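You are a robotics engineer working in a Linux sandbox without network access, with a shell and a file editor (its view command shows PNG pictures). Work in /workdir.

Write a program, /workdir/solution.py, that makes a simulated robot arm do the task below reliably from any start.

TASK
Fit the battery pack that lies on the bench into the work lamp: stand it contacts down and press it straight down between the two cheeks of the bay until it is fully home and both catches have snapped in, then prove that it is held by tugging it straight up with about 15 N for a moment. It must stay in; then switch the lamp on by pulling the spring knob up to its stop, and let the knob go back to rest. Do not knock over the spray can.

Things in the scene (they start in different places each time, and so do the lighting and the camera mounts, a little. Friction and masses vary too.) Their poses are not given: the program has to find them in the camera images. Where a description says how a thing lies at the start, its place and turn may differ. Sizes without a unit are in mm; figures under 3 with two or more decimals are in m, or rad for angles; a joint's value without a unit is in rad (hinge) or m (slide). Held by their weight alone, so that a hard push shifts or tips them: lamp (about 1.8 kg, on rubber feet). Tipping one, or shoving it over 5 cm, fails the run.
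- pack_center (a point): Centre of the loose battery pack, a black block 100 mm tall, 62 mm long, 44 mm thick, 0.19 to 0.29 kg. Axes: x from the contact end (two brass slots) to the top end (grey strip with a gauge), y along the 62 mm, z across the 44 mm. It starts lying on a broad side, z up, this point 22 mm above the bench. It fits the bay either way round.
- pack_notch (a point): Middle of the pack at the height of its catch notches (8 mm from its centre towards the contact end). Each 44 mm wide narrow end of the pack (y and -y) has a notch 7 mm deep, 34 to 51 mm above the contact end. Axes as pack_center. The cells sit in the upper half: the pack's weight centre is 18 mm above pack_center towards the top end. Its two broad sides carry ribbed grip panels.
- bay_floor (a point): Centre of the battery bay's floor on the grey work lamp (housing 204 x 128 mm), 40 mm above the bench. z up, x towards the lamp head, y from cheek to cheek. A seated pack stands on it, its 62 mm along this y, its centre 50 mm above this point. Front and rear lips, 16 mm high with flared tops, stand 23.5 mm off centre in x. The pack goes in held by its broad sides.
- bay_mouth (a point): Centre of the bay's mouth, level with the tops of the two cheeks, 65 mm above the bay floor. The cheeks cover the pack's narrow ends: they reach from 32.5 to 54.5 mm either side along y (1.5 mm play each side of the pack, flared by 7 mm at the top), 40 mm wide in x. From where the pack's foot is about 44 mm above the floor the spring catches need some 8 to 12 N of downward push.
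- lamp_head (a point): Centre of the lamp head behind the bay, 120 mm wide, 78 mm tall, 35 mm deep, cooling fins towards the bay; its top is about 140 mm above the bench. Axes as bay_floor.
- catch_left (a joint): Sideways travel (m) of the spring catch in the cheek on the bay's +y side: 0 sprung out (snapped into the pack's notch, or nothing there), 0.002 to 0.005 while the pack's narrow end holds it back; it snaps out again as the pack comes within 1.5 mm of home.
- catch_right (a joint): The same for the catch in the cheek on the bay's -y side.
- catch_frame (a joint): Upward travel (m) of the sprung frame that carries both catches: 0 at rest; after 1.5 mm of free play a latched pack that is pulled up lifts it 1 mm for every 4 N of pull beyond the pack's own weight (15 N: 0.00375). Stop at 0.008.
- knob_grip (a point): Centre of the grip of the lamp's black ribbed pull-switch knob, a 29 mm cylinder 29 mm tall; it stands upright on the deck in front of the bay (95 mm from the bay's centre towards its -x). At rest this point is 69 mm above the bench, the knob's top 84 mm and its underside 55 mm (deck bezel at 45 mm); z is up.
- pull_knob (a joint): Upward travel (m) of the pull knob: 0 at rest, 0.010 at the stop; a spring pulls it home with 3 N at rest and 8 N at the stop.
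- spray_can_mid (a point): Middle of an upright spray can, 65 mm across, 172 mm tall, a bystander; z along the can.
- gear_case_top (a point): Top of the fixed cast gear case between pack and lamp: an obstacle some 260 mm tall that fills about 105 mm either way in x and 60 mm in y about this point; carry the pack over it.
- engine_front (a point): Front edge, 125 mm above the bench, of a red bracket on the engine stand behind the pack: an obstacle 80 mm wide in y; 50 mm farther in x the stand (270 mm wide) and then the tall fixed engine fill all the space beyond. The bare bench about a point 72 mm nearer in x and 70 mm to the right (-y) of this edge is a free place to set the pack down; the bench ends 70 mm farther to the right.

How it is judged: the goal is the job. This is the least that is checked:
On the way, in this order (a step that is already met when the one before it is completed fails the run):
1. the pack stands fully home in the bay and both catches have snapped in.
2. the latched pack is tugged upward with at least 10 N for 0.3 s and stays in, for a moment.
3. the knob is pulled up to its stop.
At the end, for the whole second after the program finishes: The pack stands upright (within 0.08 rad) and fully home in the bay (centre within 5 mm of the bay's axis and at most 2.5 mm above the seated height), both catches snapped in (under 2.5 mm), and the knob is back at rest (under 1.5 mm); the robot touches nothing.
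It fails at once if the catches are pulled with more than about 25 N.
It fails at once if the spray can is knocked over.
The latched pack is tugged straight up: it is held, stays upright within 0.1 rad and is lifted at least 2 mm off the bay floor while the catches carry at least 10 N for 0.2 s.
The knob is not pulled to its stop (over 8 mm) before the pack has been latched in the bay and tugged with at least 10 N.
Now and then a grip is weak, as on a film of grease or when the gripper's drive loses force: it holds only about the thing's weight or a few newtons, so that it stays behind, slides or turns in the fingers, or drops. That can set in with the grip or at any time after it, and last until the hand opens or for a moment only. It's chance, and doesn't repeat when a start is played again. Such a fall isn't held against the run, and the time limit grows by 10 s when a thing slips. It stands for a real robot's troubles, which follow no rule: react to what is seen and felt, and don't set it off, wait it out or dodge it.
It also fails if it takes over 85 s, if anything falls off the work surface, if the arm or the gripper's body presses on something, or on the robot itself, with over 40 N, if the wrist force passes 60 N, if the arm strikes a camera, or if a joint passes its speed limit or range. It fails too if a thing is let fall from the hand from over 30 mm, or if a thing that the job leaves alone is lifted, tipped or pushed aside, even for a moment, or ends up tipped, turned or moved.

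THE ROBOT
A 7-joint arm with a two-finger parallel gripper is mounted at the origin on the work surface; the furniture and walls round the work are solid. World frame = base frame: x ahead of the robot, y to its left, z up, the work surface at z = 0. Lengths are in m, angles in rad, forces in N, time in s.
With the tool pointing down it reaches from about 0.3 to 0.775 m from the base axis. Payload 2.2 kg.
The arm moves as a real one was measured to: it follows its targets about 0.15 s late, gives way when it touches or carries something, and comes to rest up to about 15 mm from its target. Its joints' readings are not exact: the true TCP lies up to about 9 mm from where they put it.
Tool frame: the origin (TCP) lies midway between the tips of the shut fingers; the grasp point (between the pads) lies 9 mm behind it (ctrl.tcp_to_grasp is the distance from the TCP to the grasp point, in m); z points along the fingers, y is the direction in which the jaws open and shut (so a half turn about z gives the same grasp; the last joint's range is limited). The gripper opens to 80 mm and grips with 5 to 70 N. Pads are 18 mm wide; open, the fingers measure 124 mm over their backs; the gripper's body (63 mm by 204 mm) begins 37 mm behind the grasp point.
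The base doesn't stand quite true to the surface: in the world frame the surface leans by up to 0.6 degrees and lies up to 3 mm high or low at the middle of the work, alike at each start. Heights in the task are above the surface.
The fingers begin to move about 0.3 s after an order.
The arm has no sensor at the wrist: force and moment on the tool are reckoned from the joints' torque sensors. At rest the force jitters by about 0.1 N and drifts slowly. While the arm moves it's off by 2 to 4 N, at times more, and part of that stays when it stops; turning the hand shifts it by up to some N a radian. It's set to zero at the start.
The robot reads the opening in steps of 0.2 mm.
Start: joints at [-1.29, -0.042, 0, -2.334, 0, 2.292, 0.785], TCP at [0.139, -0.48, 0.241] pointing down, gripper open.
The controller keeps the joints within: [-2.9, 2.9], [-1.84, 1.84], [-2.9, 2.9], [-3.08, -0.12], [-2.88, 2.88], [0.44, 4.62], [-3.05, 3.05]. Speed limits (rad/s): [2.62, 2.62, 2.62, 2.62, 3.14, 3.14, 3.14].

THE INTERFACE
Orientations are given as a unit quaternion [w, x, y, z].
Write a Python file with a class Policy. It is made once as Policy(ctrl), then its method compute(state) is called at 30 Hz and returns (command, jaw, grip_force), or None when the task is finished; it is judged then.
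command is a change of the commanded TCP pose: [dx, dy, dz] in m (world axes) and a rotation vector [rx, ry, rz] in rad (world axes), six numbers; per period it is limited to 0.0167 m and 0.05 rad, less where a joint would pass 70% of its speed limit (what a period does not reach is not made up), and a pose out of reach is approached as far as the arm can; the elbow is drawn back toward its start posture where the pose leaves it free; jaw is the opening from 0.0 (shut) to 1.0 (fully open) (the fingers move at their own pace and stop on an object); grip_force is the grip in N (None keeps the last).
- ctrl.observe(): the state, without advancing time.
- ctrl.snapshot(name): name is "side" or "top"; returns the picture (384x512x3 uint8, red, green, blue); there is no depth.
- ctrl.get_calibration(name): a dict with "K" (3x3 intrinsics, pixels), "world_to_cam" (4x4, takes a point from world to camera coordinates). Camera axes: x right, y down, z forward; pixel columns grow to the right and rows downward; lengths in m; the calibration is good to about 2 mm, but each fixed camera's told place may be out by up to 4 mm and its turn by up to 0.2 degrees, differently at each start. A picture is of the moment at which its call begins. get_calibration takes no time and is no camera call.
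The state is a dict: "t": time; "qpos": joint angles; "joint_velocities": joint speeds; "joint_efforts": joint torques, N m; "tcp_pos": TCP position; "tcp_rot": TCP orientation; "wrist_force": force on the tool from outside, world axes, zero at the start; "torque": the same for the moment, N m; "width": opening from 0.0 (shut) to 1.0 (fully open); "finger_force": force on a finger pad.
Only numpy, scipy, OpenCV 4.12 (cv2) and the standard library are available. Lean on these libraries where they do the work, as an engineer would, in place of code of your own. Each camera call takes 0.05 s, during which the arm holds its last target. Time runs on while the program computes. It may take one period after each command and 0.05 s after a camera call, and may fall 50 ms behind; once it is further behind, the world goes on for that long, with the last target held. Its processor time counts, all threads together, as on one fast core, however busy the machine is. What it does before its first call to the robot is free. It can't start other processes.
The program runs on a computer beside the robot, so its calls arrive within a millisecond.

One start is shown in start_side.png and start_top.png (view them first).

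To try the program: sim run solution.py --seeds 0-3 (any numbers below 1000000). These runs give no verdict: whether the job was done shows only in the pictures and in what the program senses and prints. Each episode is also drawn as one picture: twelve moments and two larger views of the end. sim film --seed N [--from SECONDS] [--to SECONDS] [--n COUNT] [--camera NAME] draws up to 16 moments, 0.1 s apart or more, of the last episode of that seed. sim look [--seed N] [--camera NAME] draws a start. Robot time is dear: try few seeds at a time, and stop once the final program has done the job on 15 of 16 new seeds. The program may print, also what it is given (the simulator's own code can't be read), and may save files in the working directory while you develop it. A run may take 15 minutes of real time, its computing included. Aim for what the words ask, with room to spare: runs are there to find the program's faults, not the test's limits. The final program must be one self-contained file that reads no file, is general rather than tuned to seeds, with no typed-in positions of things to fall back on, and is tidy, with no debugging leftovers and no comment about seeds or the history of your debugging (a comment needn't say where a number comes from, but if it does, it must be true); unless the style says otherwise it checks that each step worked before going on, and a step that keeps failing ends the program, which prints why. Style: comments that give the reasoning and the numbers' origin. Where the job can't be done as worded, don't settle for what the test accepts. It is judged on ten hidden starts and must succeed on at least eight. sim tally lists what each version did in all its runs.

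```bash
cd /workdir; ls -la; sim --help; nproc; python3 -c "import cv2,scipy,numpy;print(cv2.__version__,scipy.__version__,numpy.__version__)"
```

View /workdir/start_side.png

View /workdir/start_top.png

```text
total 652
drwxr-xr-x  3 agent agent   4096 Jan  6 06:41 .
drwxr-xr-x 23 root  root    4096 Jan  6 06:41 ..
drwxr-xr-x  2 agent agent   4096 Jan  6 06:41 pics
-rw-r--r--  1 agent agent 345274 Jan  1  1970 start_side.png
-rw-r--r--  1 agent agent 306981 Jan  1  1970 start_top.png
usage: sim [-h] {run,look,film,tally} ...

positional arguments:
  {run,look,film,tally}

options:
  -h, --help            show this help message and exit
4
4.12.0 1.16.1 2.3.5
```

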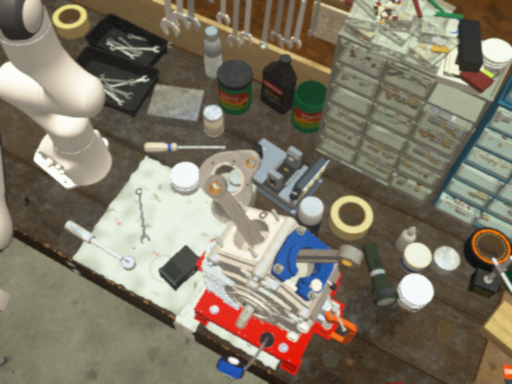

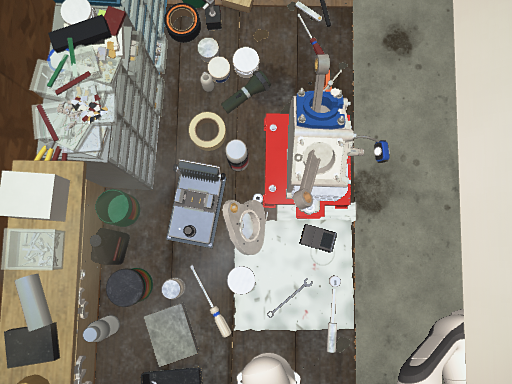

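```bash
cd /workdir; ls pics; sim run --help; sim look --help; sim film --help; sim tally; python3 -c "
import cv2
for n in ['side','top']:
    i=cv2.imread(f'start_{n}.png');cv2.imwrite(f'/tmp/{n}.png',cv2.resize(i,None,fx=3,fy=3,interpolation=cv2.INTER_CUBIC))
"
```

View /tmp/side.png

View /tmp/top.png

```text
usage: sim run [-h] [--seeds SEEDS] [--film] program

positional arguments:
  program

options:
  -h, --help     show this help message and exit
  --seeds SEEDS
  --film
usage: sim look [-h] [--seed SEED] [--camera CAMERA]

options:
  -h, --help       show this help message and exit
  --seed SEED
  --camera CAMERA
usage: sim film [-h] [--seed SEED] [--from START] [--to STOP] [--n N]
                [--camera CAMERA]

options:
  -h, --help       show this help message and exit
  --seed SEED
  --from START
  --to STOP
  --n N
  --camera CAMERA
no runs yet
```

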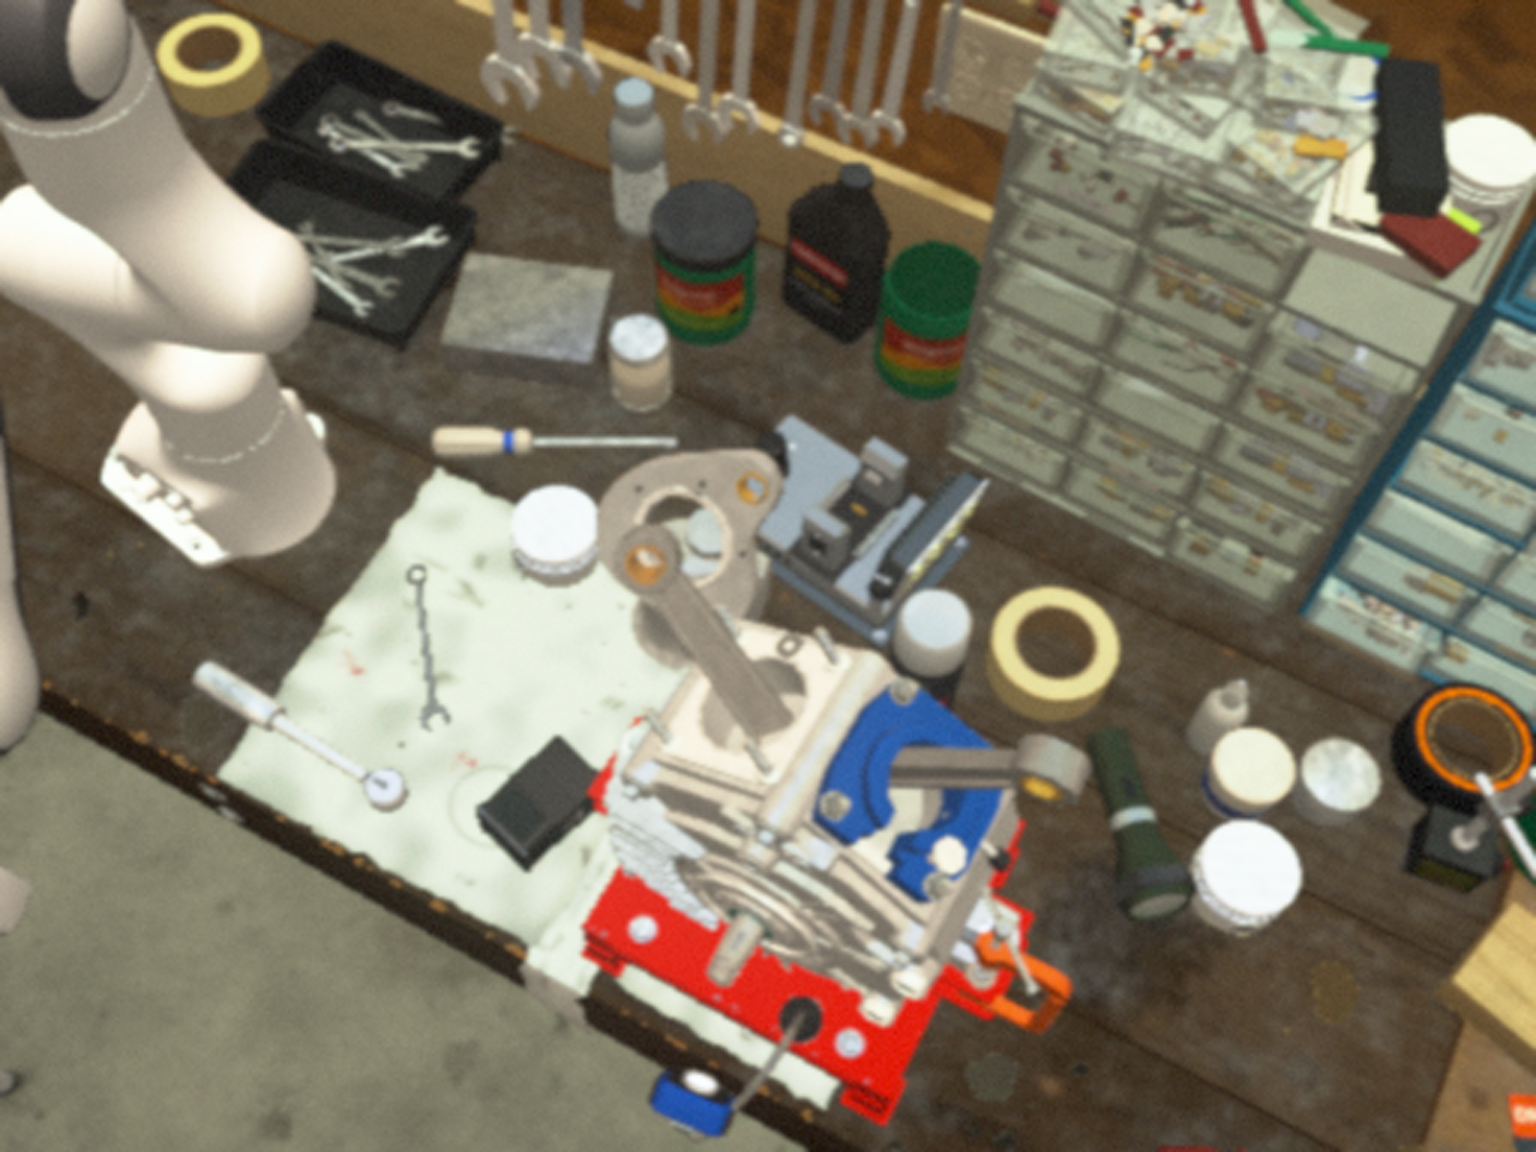

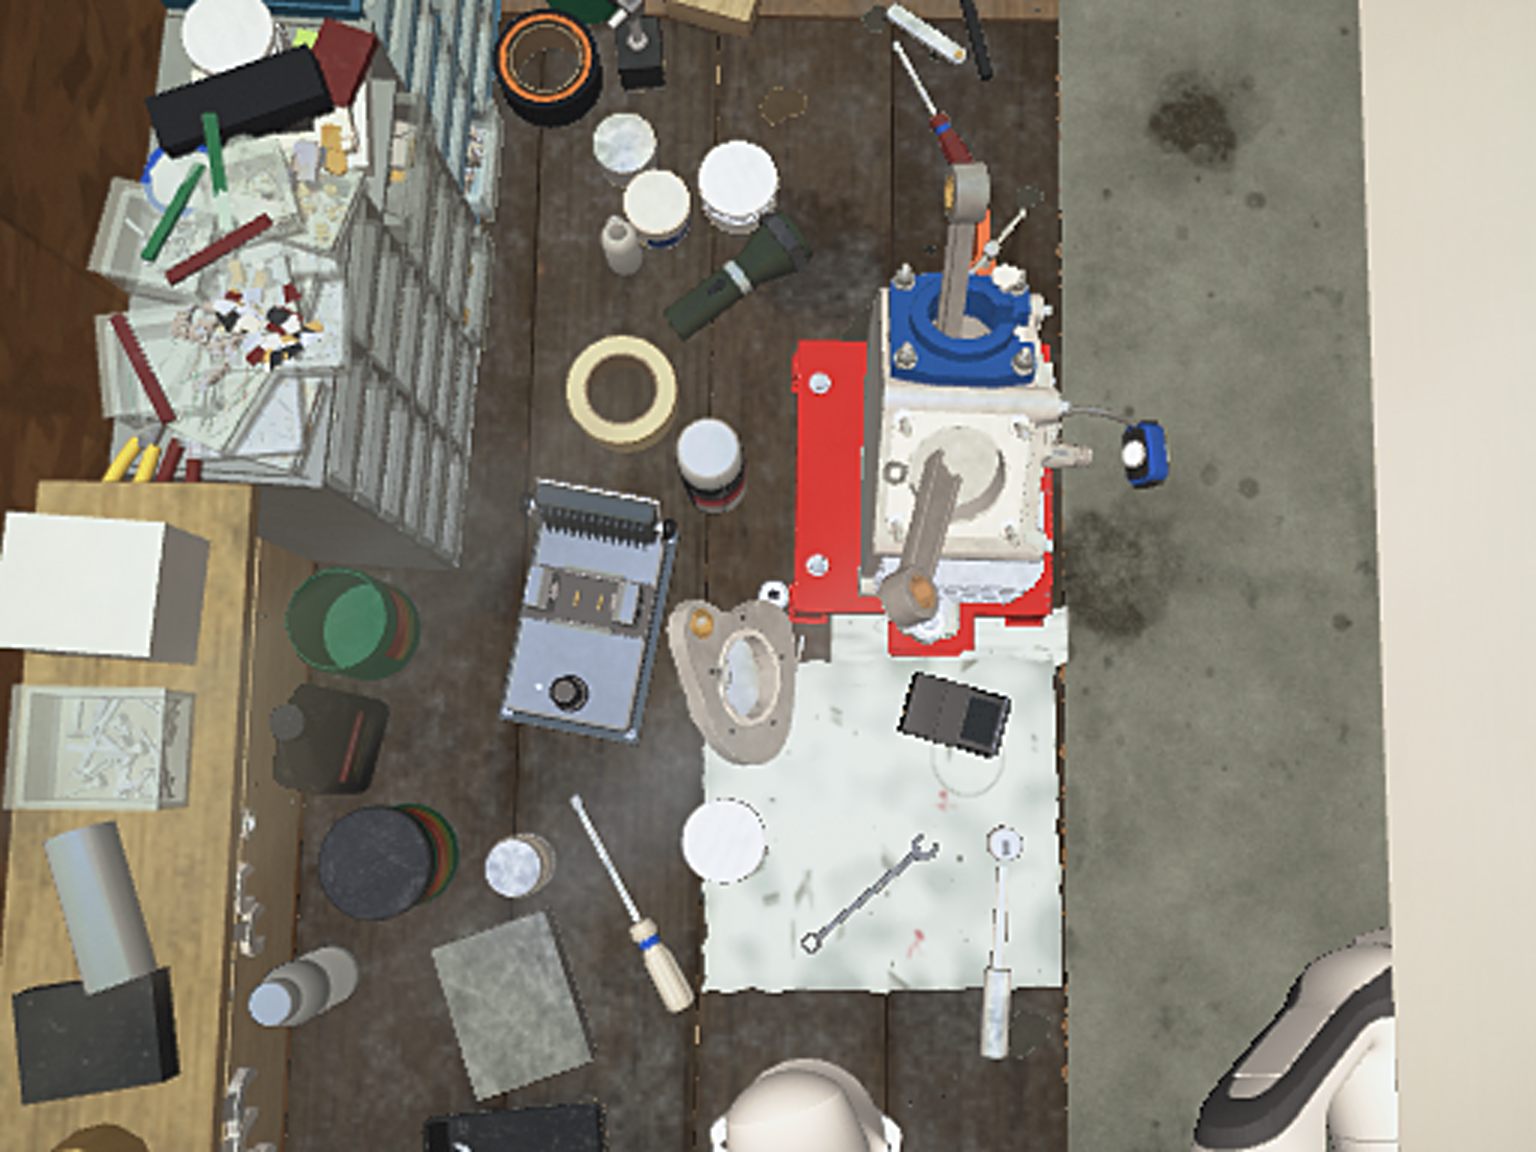

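```bash
cd /workdir; mkdir -p d; cat > probe.py <<'E'
import numpy as np, cv2, pickle, time, os
class Policy:
    def __init__(s,c):
        s.c=c
        out={}
        for n in ('side','top'):
            out[n]=[c.snapshot(n) for _ in range(3)]; out[n+'_cal']=c.get_calibration(n)
        out['st']=c.observe()
        k=len([f for f in os.listdir('d') if f.startswith('start')])
        pickle.dump(out,open(f'd/start_{time.time():.3f}.pkl','wb'))
        np.set_printoptions(precision=4,suppress=True)
        print(out['side_cal'],out['top_cal'],out['st'],c.tcp_to_grasp, dir(c))
    def compute(s,st): return None
E
time sim run probe.py --seeds 0-1; ls d pics
```

```text
seed 0: ran (1.6 s)
  peaks (forces smoothed over 0.04 s; joint_speed as a share of its limit): {'wrist_N': 0.05, 'joint_speed': 0.0}
  printed:
    {'K': array([[542.2218,   0.    , 249.8934],
           [  0.    , 542.2218, 188.4418],
           [  0.    ,   0.    ,   1.    ]]), 'world_to_cam': array([[ 0.8955,  0.4451, -0.0095, -0.463 ],
           [ 0.3923, -0.799 , -0.4558, -0.0847],
           [-0.2104,  0.4044, -0.89  ,  1.5465],
           [ 0.    ,  0.    ,  0.    ,  1.    ]])} {'K': array([[479.3538,   0.    , 254.3861],
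           [  0.    , 479.3538, 196.3958],
           [  0.    ,   0.    ,   1.    ]]), 'world_to_cam': array([[ 0.0041, -1.    ,  0.0051,  0.066 ],
           [-0.9924, -0.0047, -0.123 ,  0.5356],
           [ 0.1231, -0.0045, -0.9924,  1.4245],
           [ 0.    ,  0.    ,  0.    ,  1.    ]])} {'t': 0.3, 'qpos': array([-1.2901, -0.0379,  0.0001, -2.3336, -0.    ,  2.2925,  0.7854]), 'joint_velocities': array([-0.0013,  0.0018, -0.0007, -0.002 , -0.0003,  0.0004, -0.    ]), 'joint_efforts': array([ -0.0068, -27.4733,  -0.0654,  21.0753,   0.4715,   2.3696,
            -0.11  ]), 'tcp_pos': array([ 0.1385, -0.4803,  0.2396]), 'tcp_rot': array([-0.001 ,  0.7991, -0.6012, -0.0013]), 'wrist_force': array([-0.0365, -0.0818, -0.03  ]), 'torque': array([-0.0223,  0.0111, -0.0331]), 'finger_force': 0.0, 'width': 0.99927950310559} 0.0088 ['PlanningError', '__class__', '__delattr__', '__dict__', '__dir__', '__doc__', '__eq__', '__format__', '__ge__', '__getattribute__', '__getstate__', '__gt__', '__hash__', '__init__', '__init_subclass__', '__le__', '__lt__', '__module__', '__ne__', '__new__', '__reduce__', '__reduce_ex__', '__repr__', '__setattr__', '__sizeof__', '__str__', '__subclasshook__', '__weakref__', 'get_calibration', 'observe', 'snapshot', 'tcp_to_grasp']
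seed 1: ran (1.6 s)
  peaks (forces smoothed over 0.04 s; joint_speed as a share of its limit): {'wrist_N': 0.05, 'joint_speed': 0.0}
  printed:
    {'K': array([[542.2218,   0.    , 249.8934],
           [  0.    , 542.2218, 188.4418],
           [  0.    ,   0.    ,   1.    ]]), 'world_to_cam': array([[ 0.8754,  0.4833, -0.005 , -0.4525],
           [ 0.4316, -0.7865, -0.4418, -0.1209],
           [-0.2175,  0.3846, -0.8971,  1.5741],
           [ 0.    ,  0.    ,  0.    ,  1.    ]])} {'K': array([[479.3538,   0.    , 254.3861],
           [  0.    , 479.3538, 196.3958],
           [  0.    ,   0.    ,   1.    ]]), 'world_to_cam': array([[-0.0193, -0.9998,  0.009 ,  0.0572],
           [-0.9949,  0.0183, -0.0987,  0.501 ],
           [ 0.0985, -0.0108, -0.9951,  1.4345],
           [ 0.    ,  0.    ,  0.    ,  1.    ]])} {'t': 0.3, 'qpos': array([-1.2901, -0.0379,  0.0001, -2.3336, -0.    ,  2.2925,  0.7854]), 'joint_velocities': array([-0.0013, -0.001 , -0.0013, -0.0009,  0.0002,  0.0022, -0.0013]), 'joint_efforts': array([  0.0165, -27.4821,  -0.0916,  21.1452,   0.4348,   2.3404,
            -0.0625]), 'tcp_pos': array([ 0.1385, -0.4803,  0.2396]), 'tcp_rot': array([-0.001 ,  0.7991, -0.6012, -0.0013]), 'wrist_force': array([-0.0457,  0.0318, -0.0406]), 'torque': array([ 0.    , -0.009 ,  0.0044]), 'finger_force': 0.0, 'width': 0.99927950310559} 0.0088 ['PlanningError', '__class__', '__delattr__', '__dict__', '__dir__', '__doc__', '__eq__', '__format__', '__ge__', '__getattribute__', '__getstate__', '__gt__', '__hash__', '__init__', '__init_subclass__', '__le__', '__lt__', '__module__', '__ne__', '__new__', '__reduce__', '__reduce_ex__', '__repr__', '__setattr__', '__sizeof__', '__str__', '__subclasshook__', '__weakref__', 'get_calibration', 'observe', 'snapshot', 'tcp_to_grasp']
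2 run
d:
start_1799217703.426.pkl
start_1799217703.503.pkl

pics:

real	0m12.519s
user	0m0.035s
sys	0m0.015s
```

```bash
cd /workdir; sed -i '/print(out/d' probe.py; time sim run probe.py --seeds 2-19 | grep -c ran; ls d pics; sim look --seed 3; sim look --camera foo
```

```text
18
d:
start_1799217703.426.pkl
start_1799217703.503.pkl
start_1799217719.188.pkl
start_1799217719.701.pkl
start_1799217719.798.pkl
start_1799217721.749.pkl
start_1799217729.948.pkl
start_1799217730.462.pkl
start_1799217733.195.pkl
start_1799217736.307.pkl
start_1799217741.179.pkl
start_1799217743.963.pkl
start_1799217744.197.pkl
start_1799217747.400.pkl
start_1799217751.636.pkl
start_1799217755.172.pkl
start_1799217757.075.pkl
start_1799217758.152.pkl
start_1799217762.938.pkl
start_1799217766.879.pkl

pics:
picture: /workdir/pics/look_1.png

real	0m59.210s
user	0m0.053s
sys	0m0.007s
refused: cameras: side, top
```

```bash
cd /workdir; cat > lib.py <<'E'
import numpy as np, cv2, pickle, glob
def starts(): return [pickle.load(open(f,'rb')) for f in sorted(glob.glob('/workdir/d/start_*.pkl'))]
def proj(cal,P):
    P=np.asarray(P,float);T=cal['world_to_cam'];c=P@T[:3,:3].T+T[:3,3];u=c@cal['K'].T;return u[...,:2]/u[...,2:]
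def ortho(img,cal,x0,x1,y0,y1,z,res):
    xs=np.arange(x1,x0,-res);ys=np.arange(y1,y0,-res)
    X,Y=np.meshgrid(xs,ys,indexing='ij');uv=proj(cal,np.stack([X,Y,np.full_like(X,z)],-1)).astype(np.float32)
    return cv2.remap(img,uv[...,0],uv[...,1],cv2.INTER_CUBIC)
def tile(ims,n):
    while len(ims)%n: ims.append(np.zeros_like(ims[0]))
    return np.vstack([np.hstack(ims[i:i+n]) for i in range(0,len(ims),n)])
def save(f,im): cv2.imwrite(f,im[...,::-1])
E
python3 -c "
from lib import *
S=starts()
save('/tmp/a.png',tile([ortho(s['top'][0],s['top_cal'],0.2,0.75,-0.25,0.4,0.04,0.0015) for s in S],4))
save('/tmp/b.png',tile([ortho(s['side'][0],s['side_cal'],0.2,0.75,-0.25,0.4,0.04,0.0015) for s in S],4))
for s in S[:6]:
  for n in ('top','side'): print(n,np.linalg.inv(s[n+'_cal']['world_to_cam'])[:3,3].round(3), np.std(s[n][0].astype(float)-s[n][1]))
"
```

View /tmp/a.png

View /tmp/b.png

View /workdir/pics/look_1.png

```text
top [0.356 0.075 1.479] 0.9200191705573033
side [ 0.773 -0.487  1.333] 2.6189840427006397
top [0.358 0.064 1.476] 1.0601714784899687
side [ 0.791 -0.482  1.356] 2.6438317138775003
top [0.358 0.056 1.498] 0.9694742601987674
side [ 0.773 -0.491  1.348] 2.6647834967973565
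top [0.36  0.063 1.474] 0.9105113962710177
side [ 0.781 -0.48   1.358] 2.5208065030340703
top [0.332 0.063 1.505] 1.122592000874831
side [ 0.804 -0.491  1.34 ] 2.744295921948745
top [0.343 0.057 1.503] 0.9083064872592228
side [ 0.795 -0.488  1.351] 2.740657316233741
```

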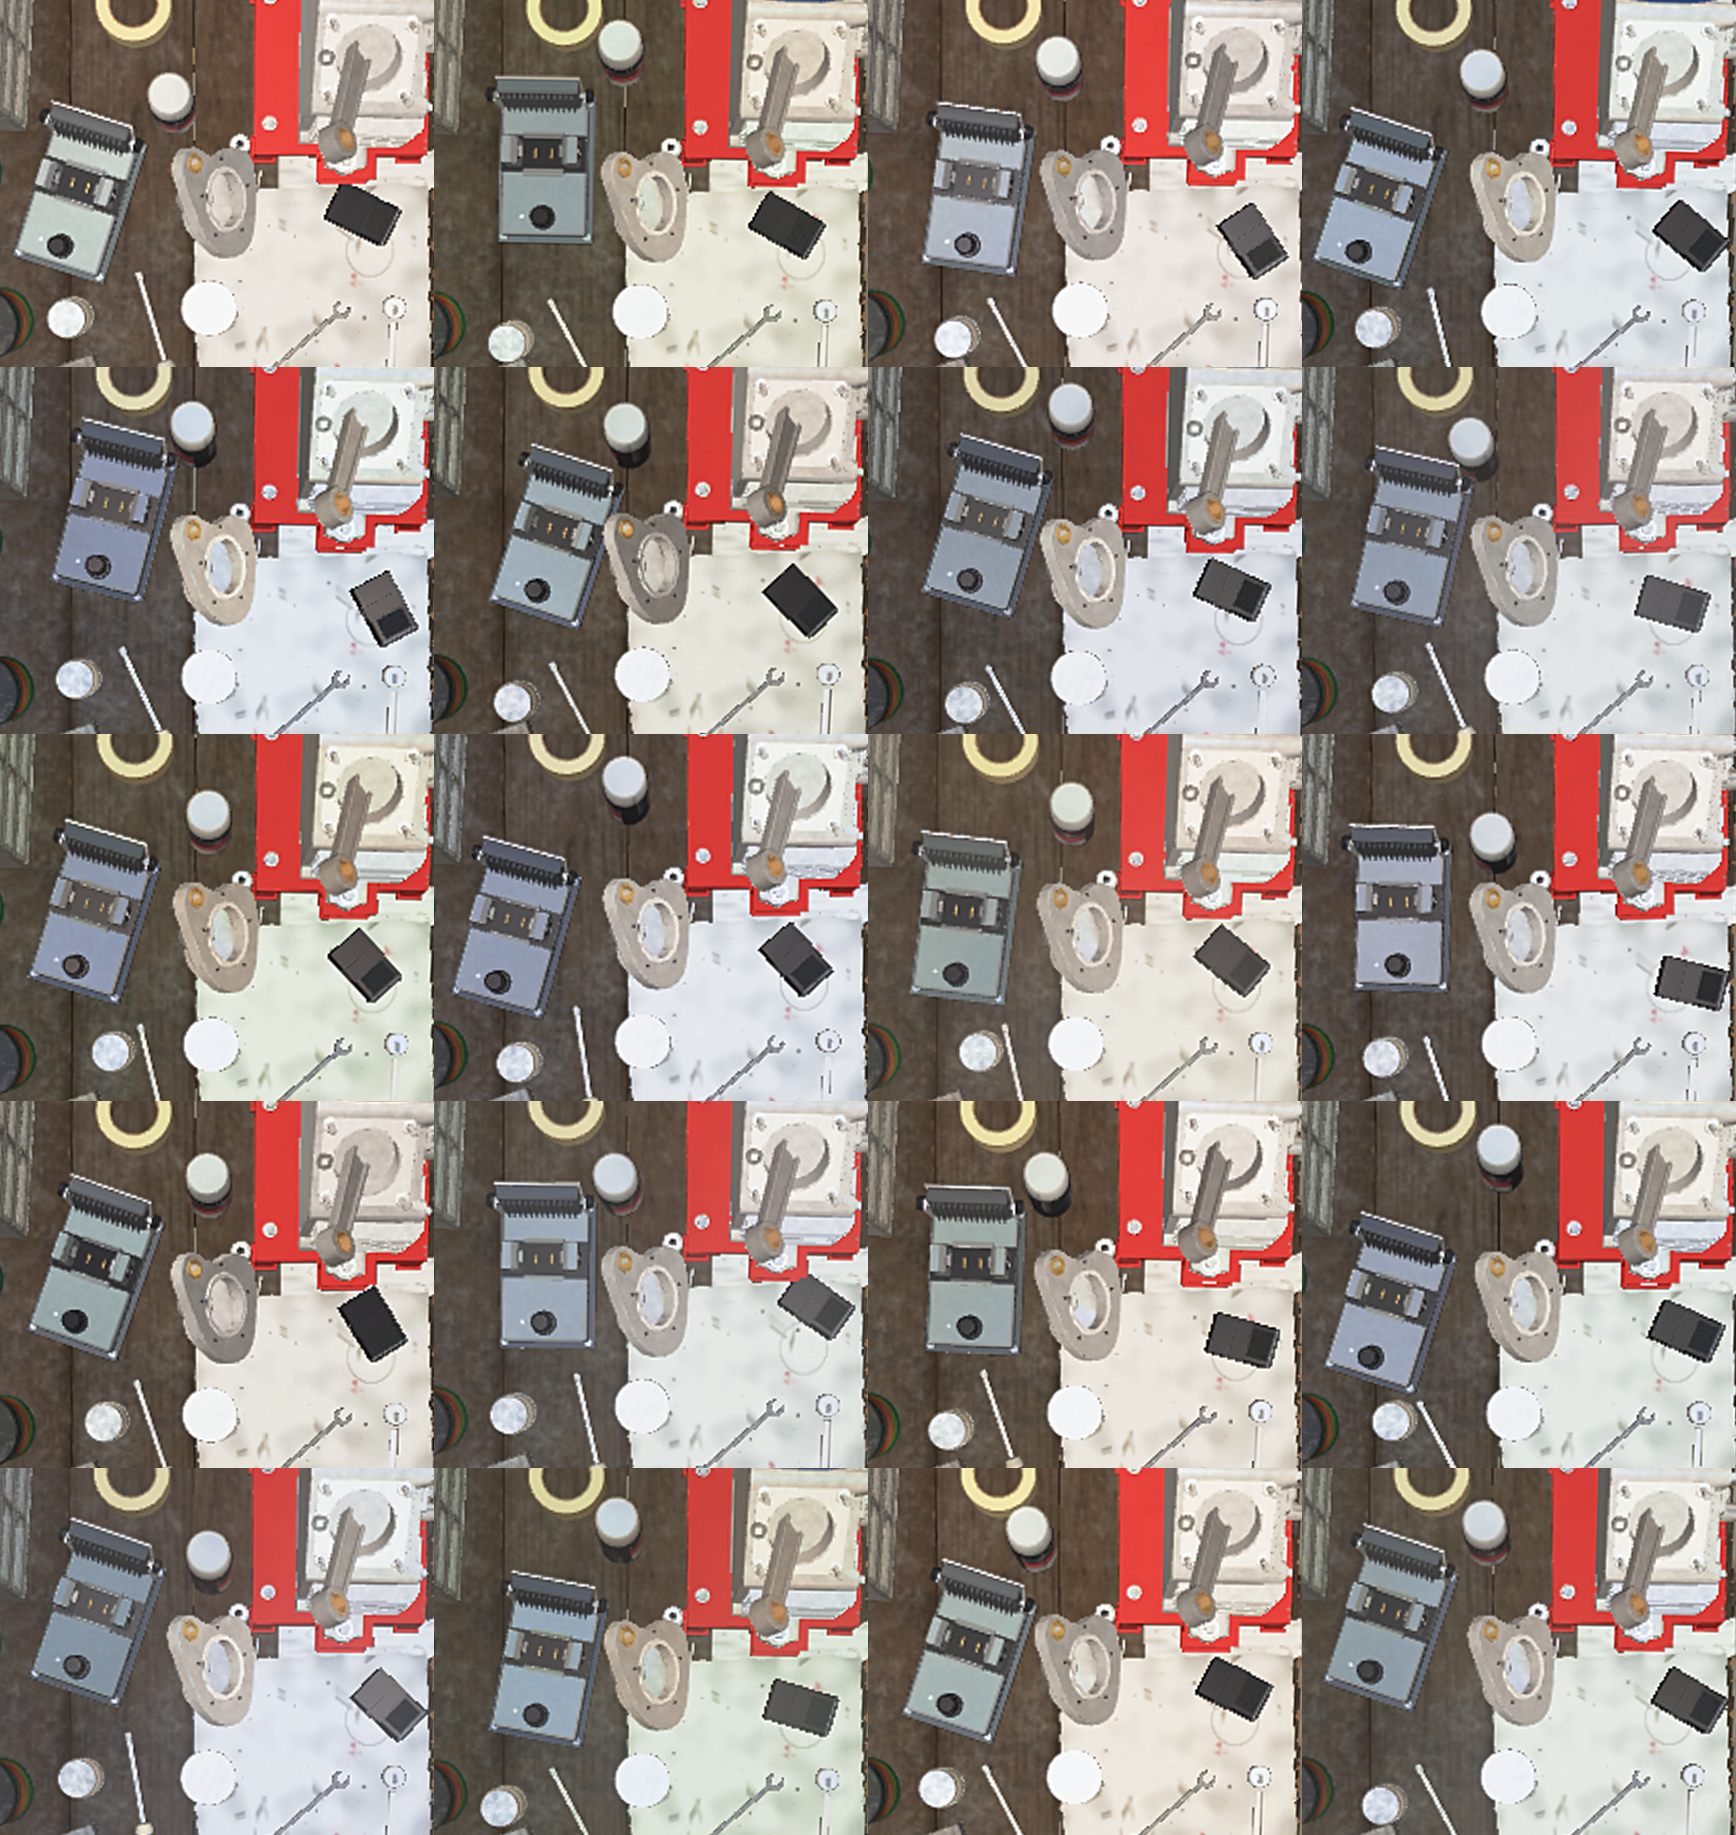

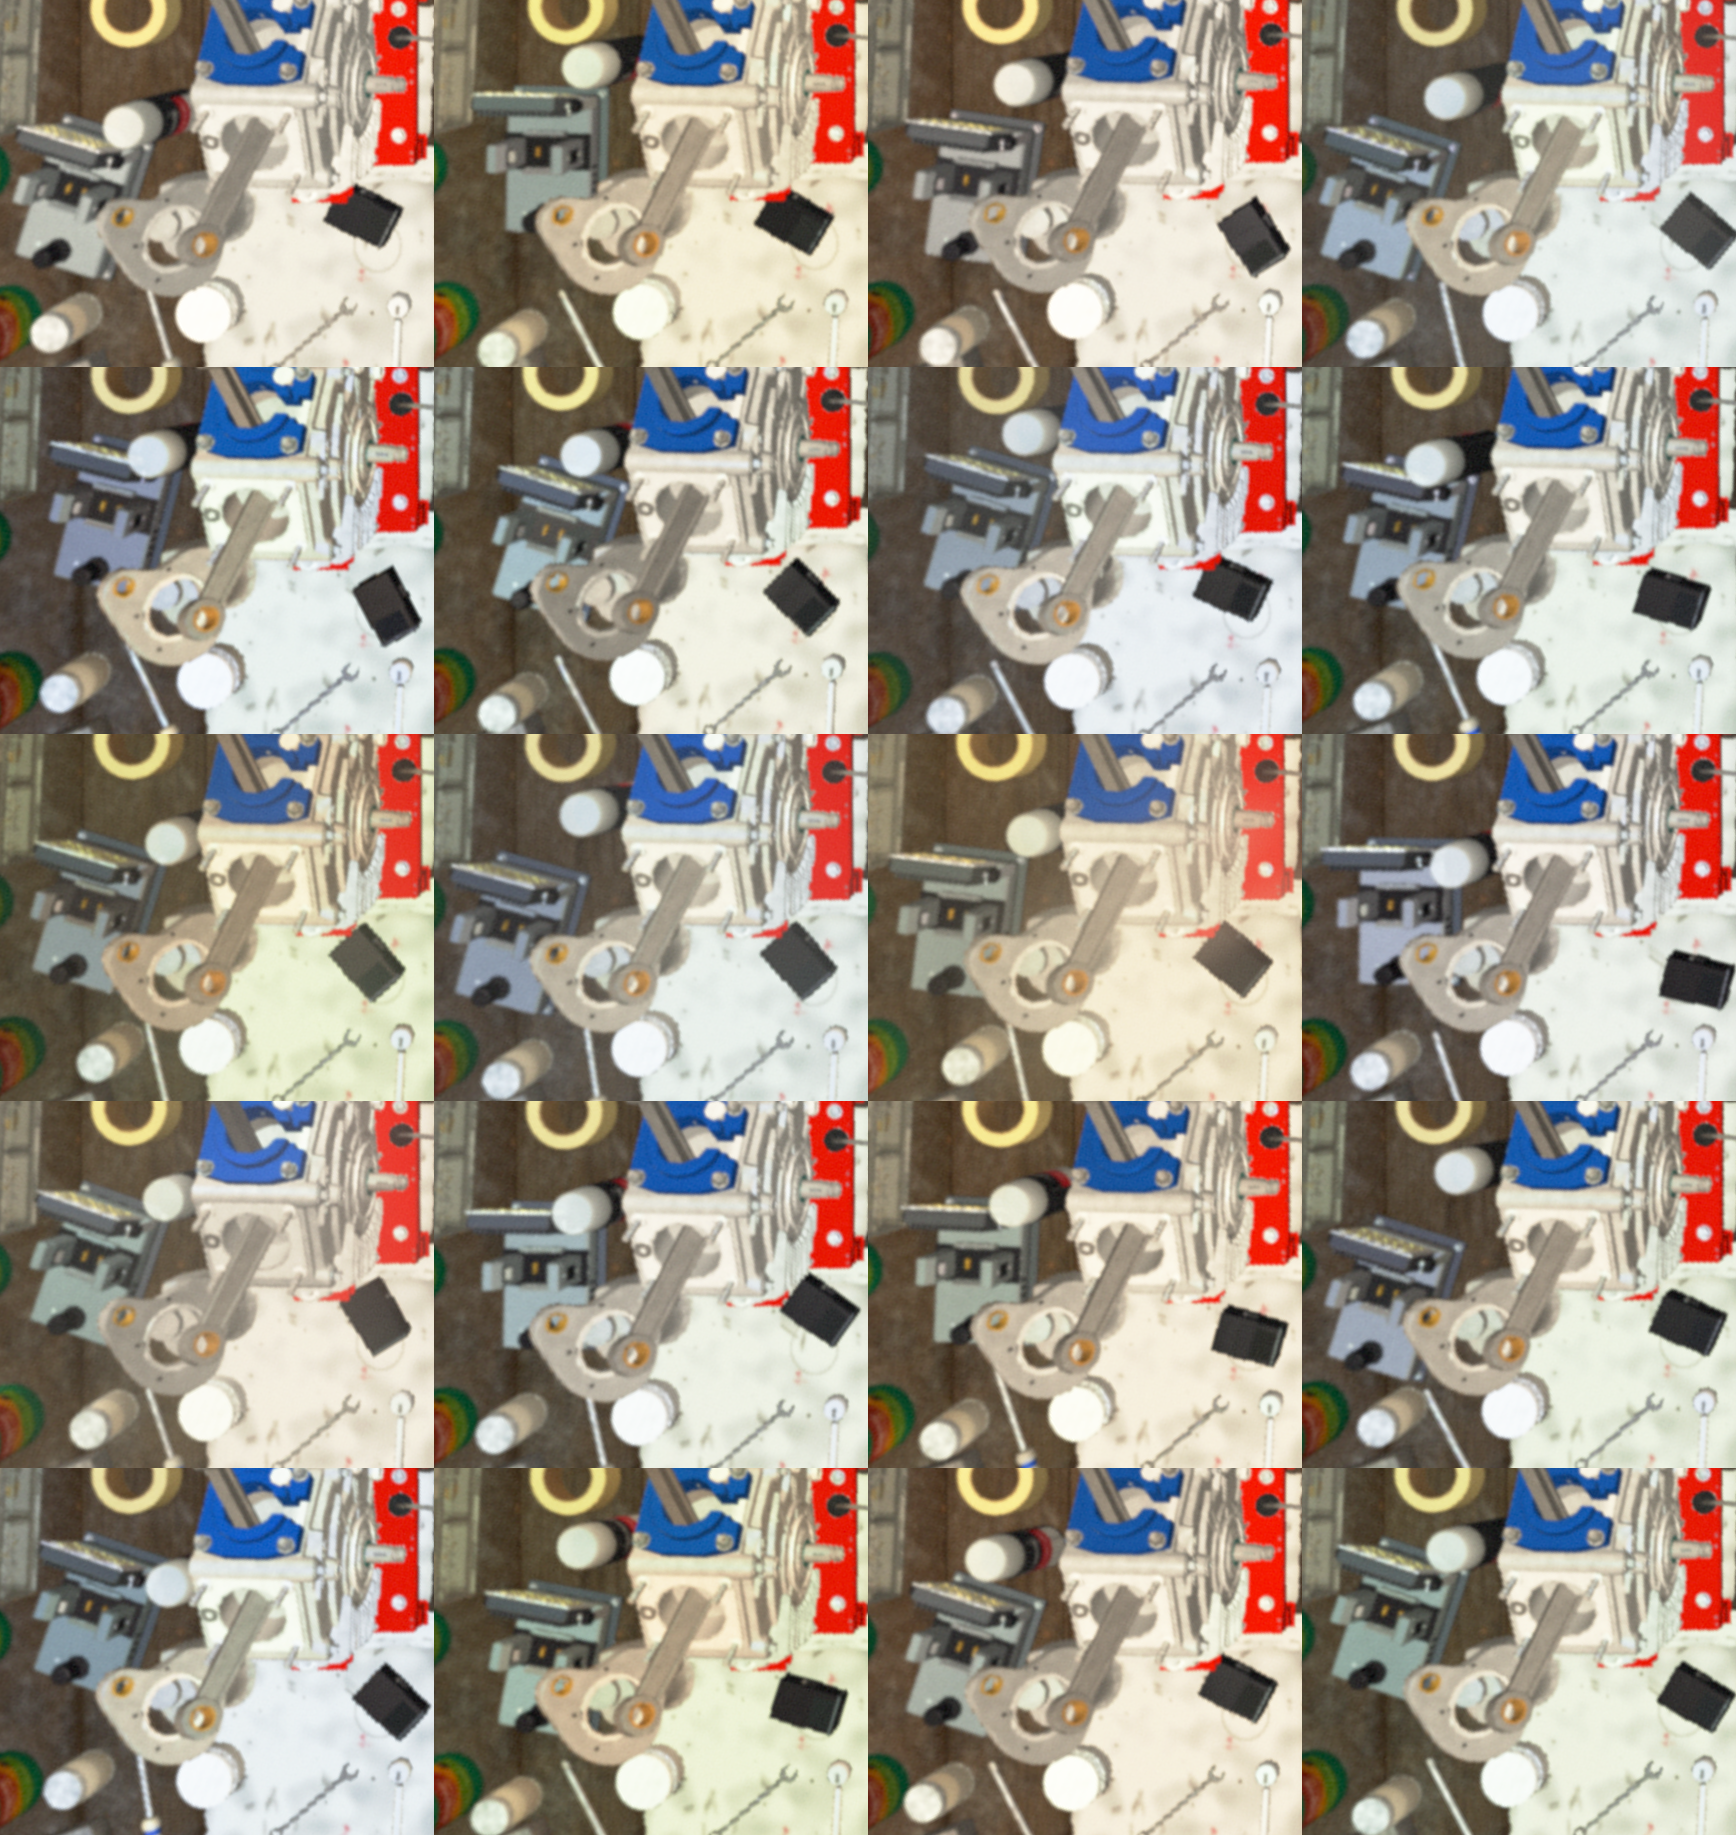

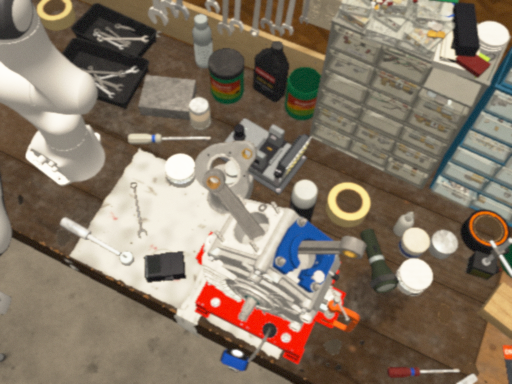

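```bash
cd /workdir; python3 -c "
from lib import *
S=starts()
def crop(s,n,P,r,f):
    u,v=proj(s[n+'_cal'],P).round().astype(int);im=np.mean(s[n],0)[v-r:v+r,u-r:u+r]
    im=(255*(im/255)**0.6).astype(np.uint8)
    return cv2.resize(im,None,fx=f,fy=f,interpolation=cv2.INTER_NEAREST)
save('/tmp/a.png',tile([crop(S[i],n,[0.42,-0.15,0.03],30,7) for n in ('top','side') for i in (0,2,4,6,7,10,11,13)],4))
save('/tmp/b.png',tile([crop(S[i],n,[0.47,0.25,0.05],52,6) for n in ('top','side') for i in (0,1,9)],3))
"
```

View /tmp/a.png

View /tmp/b.png

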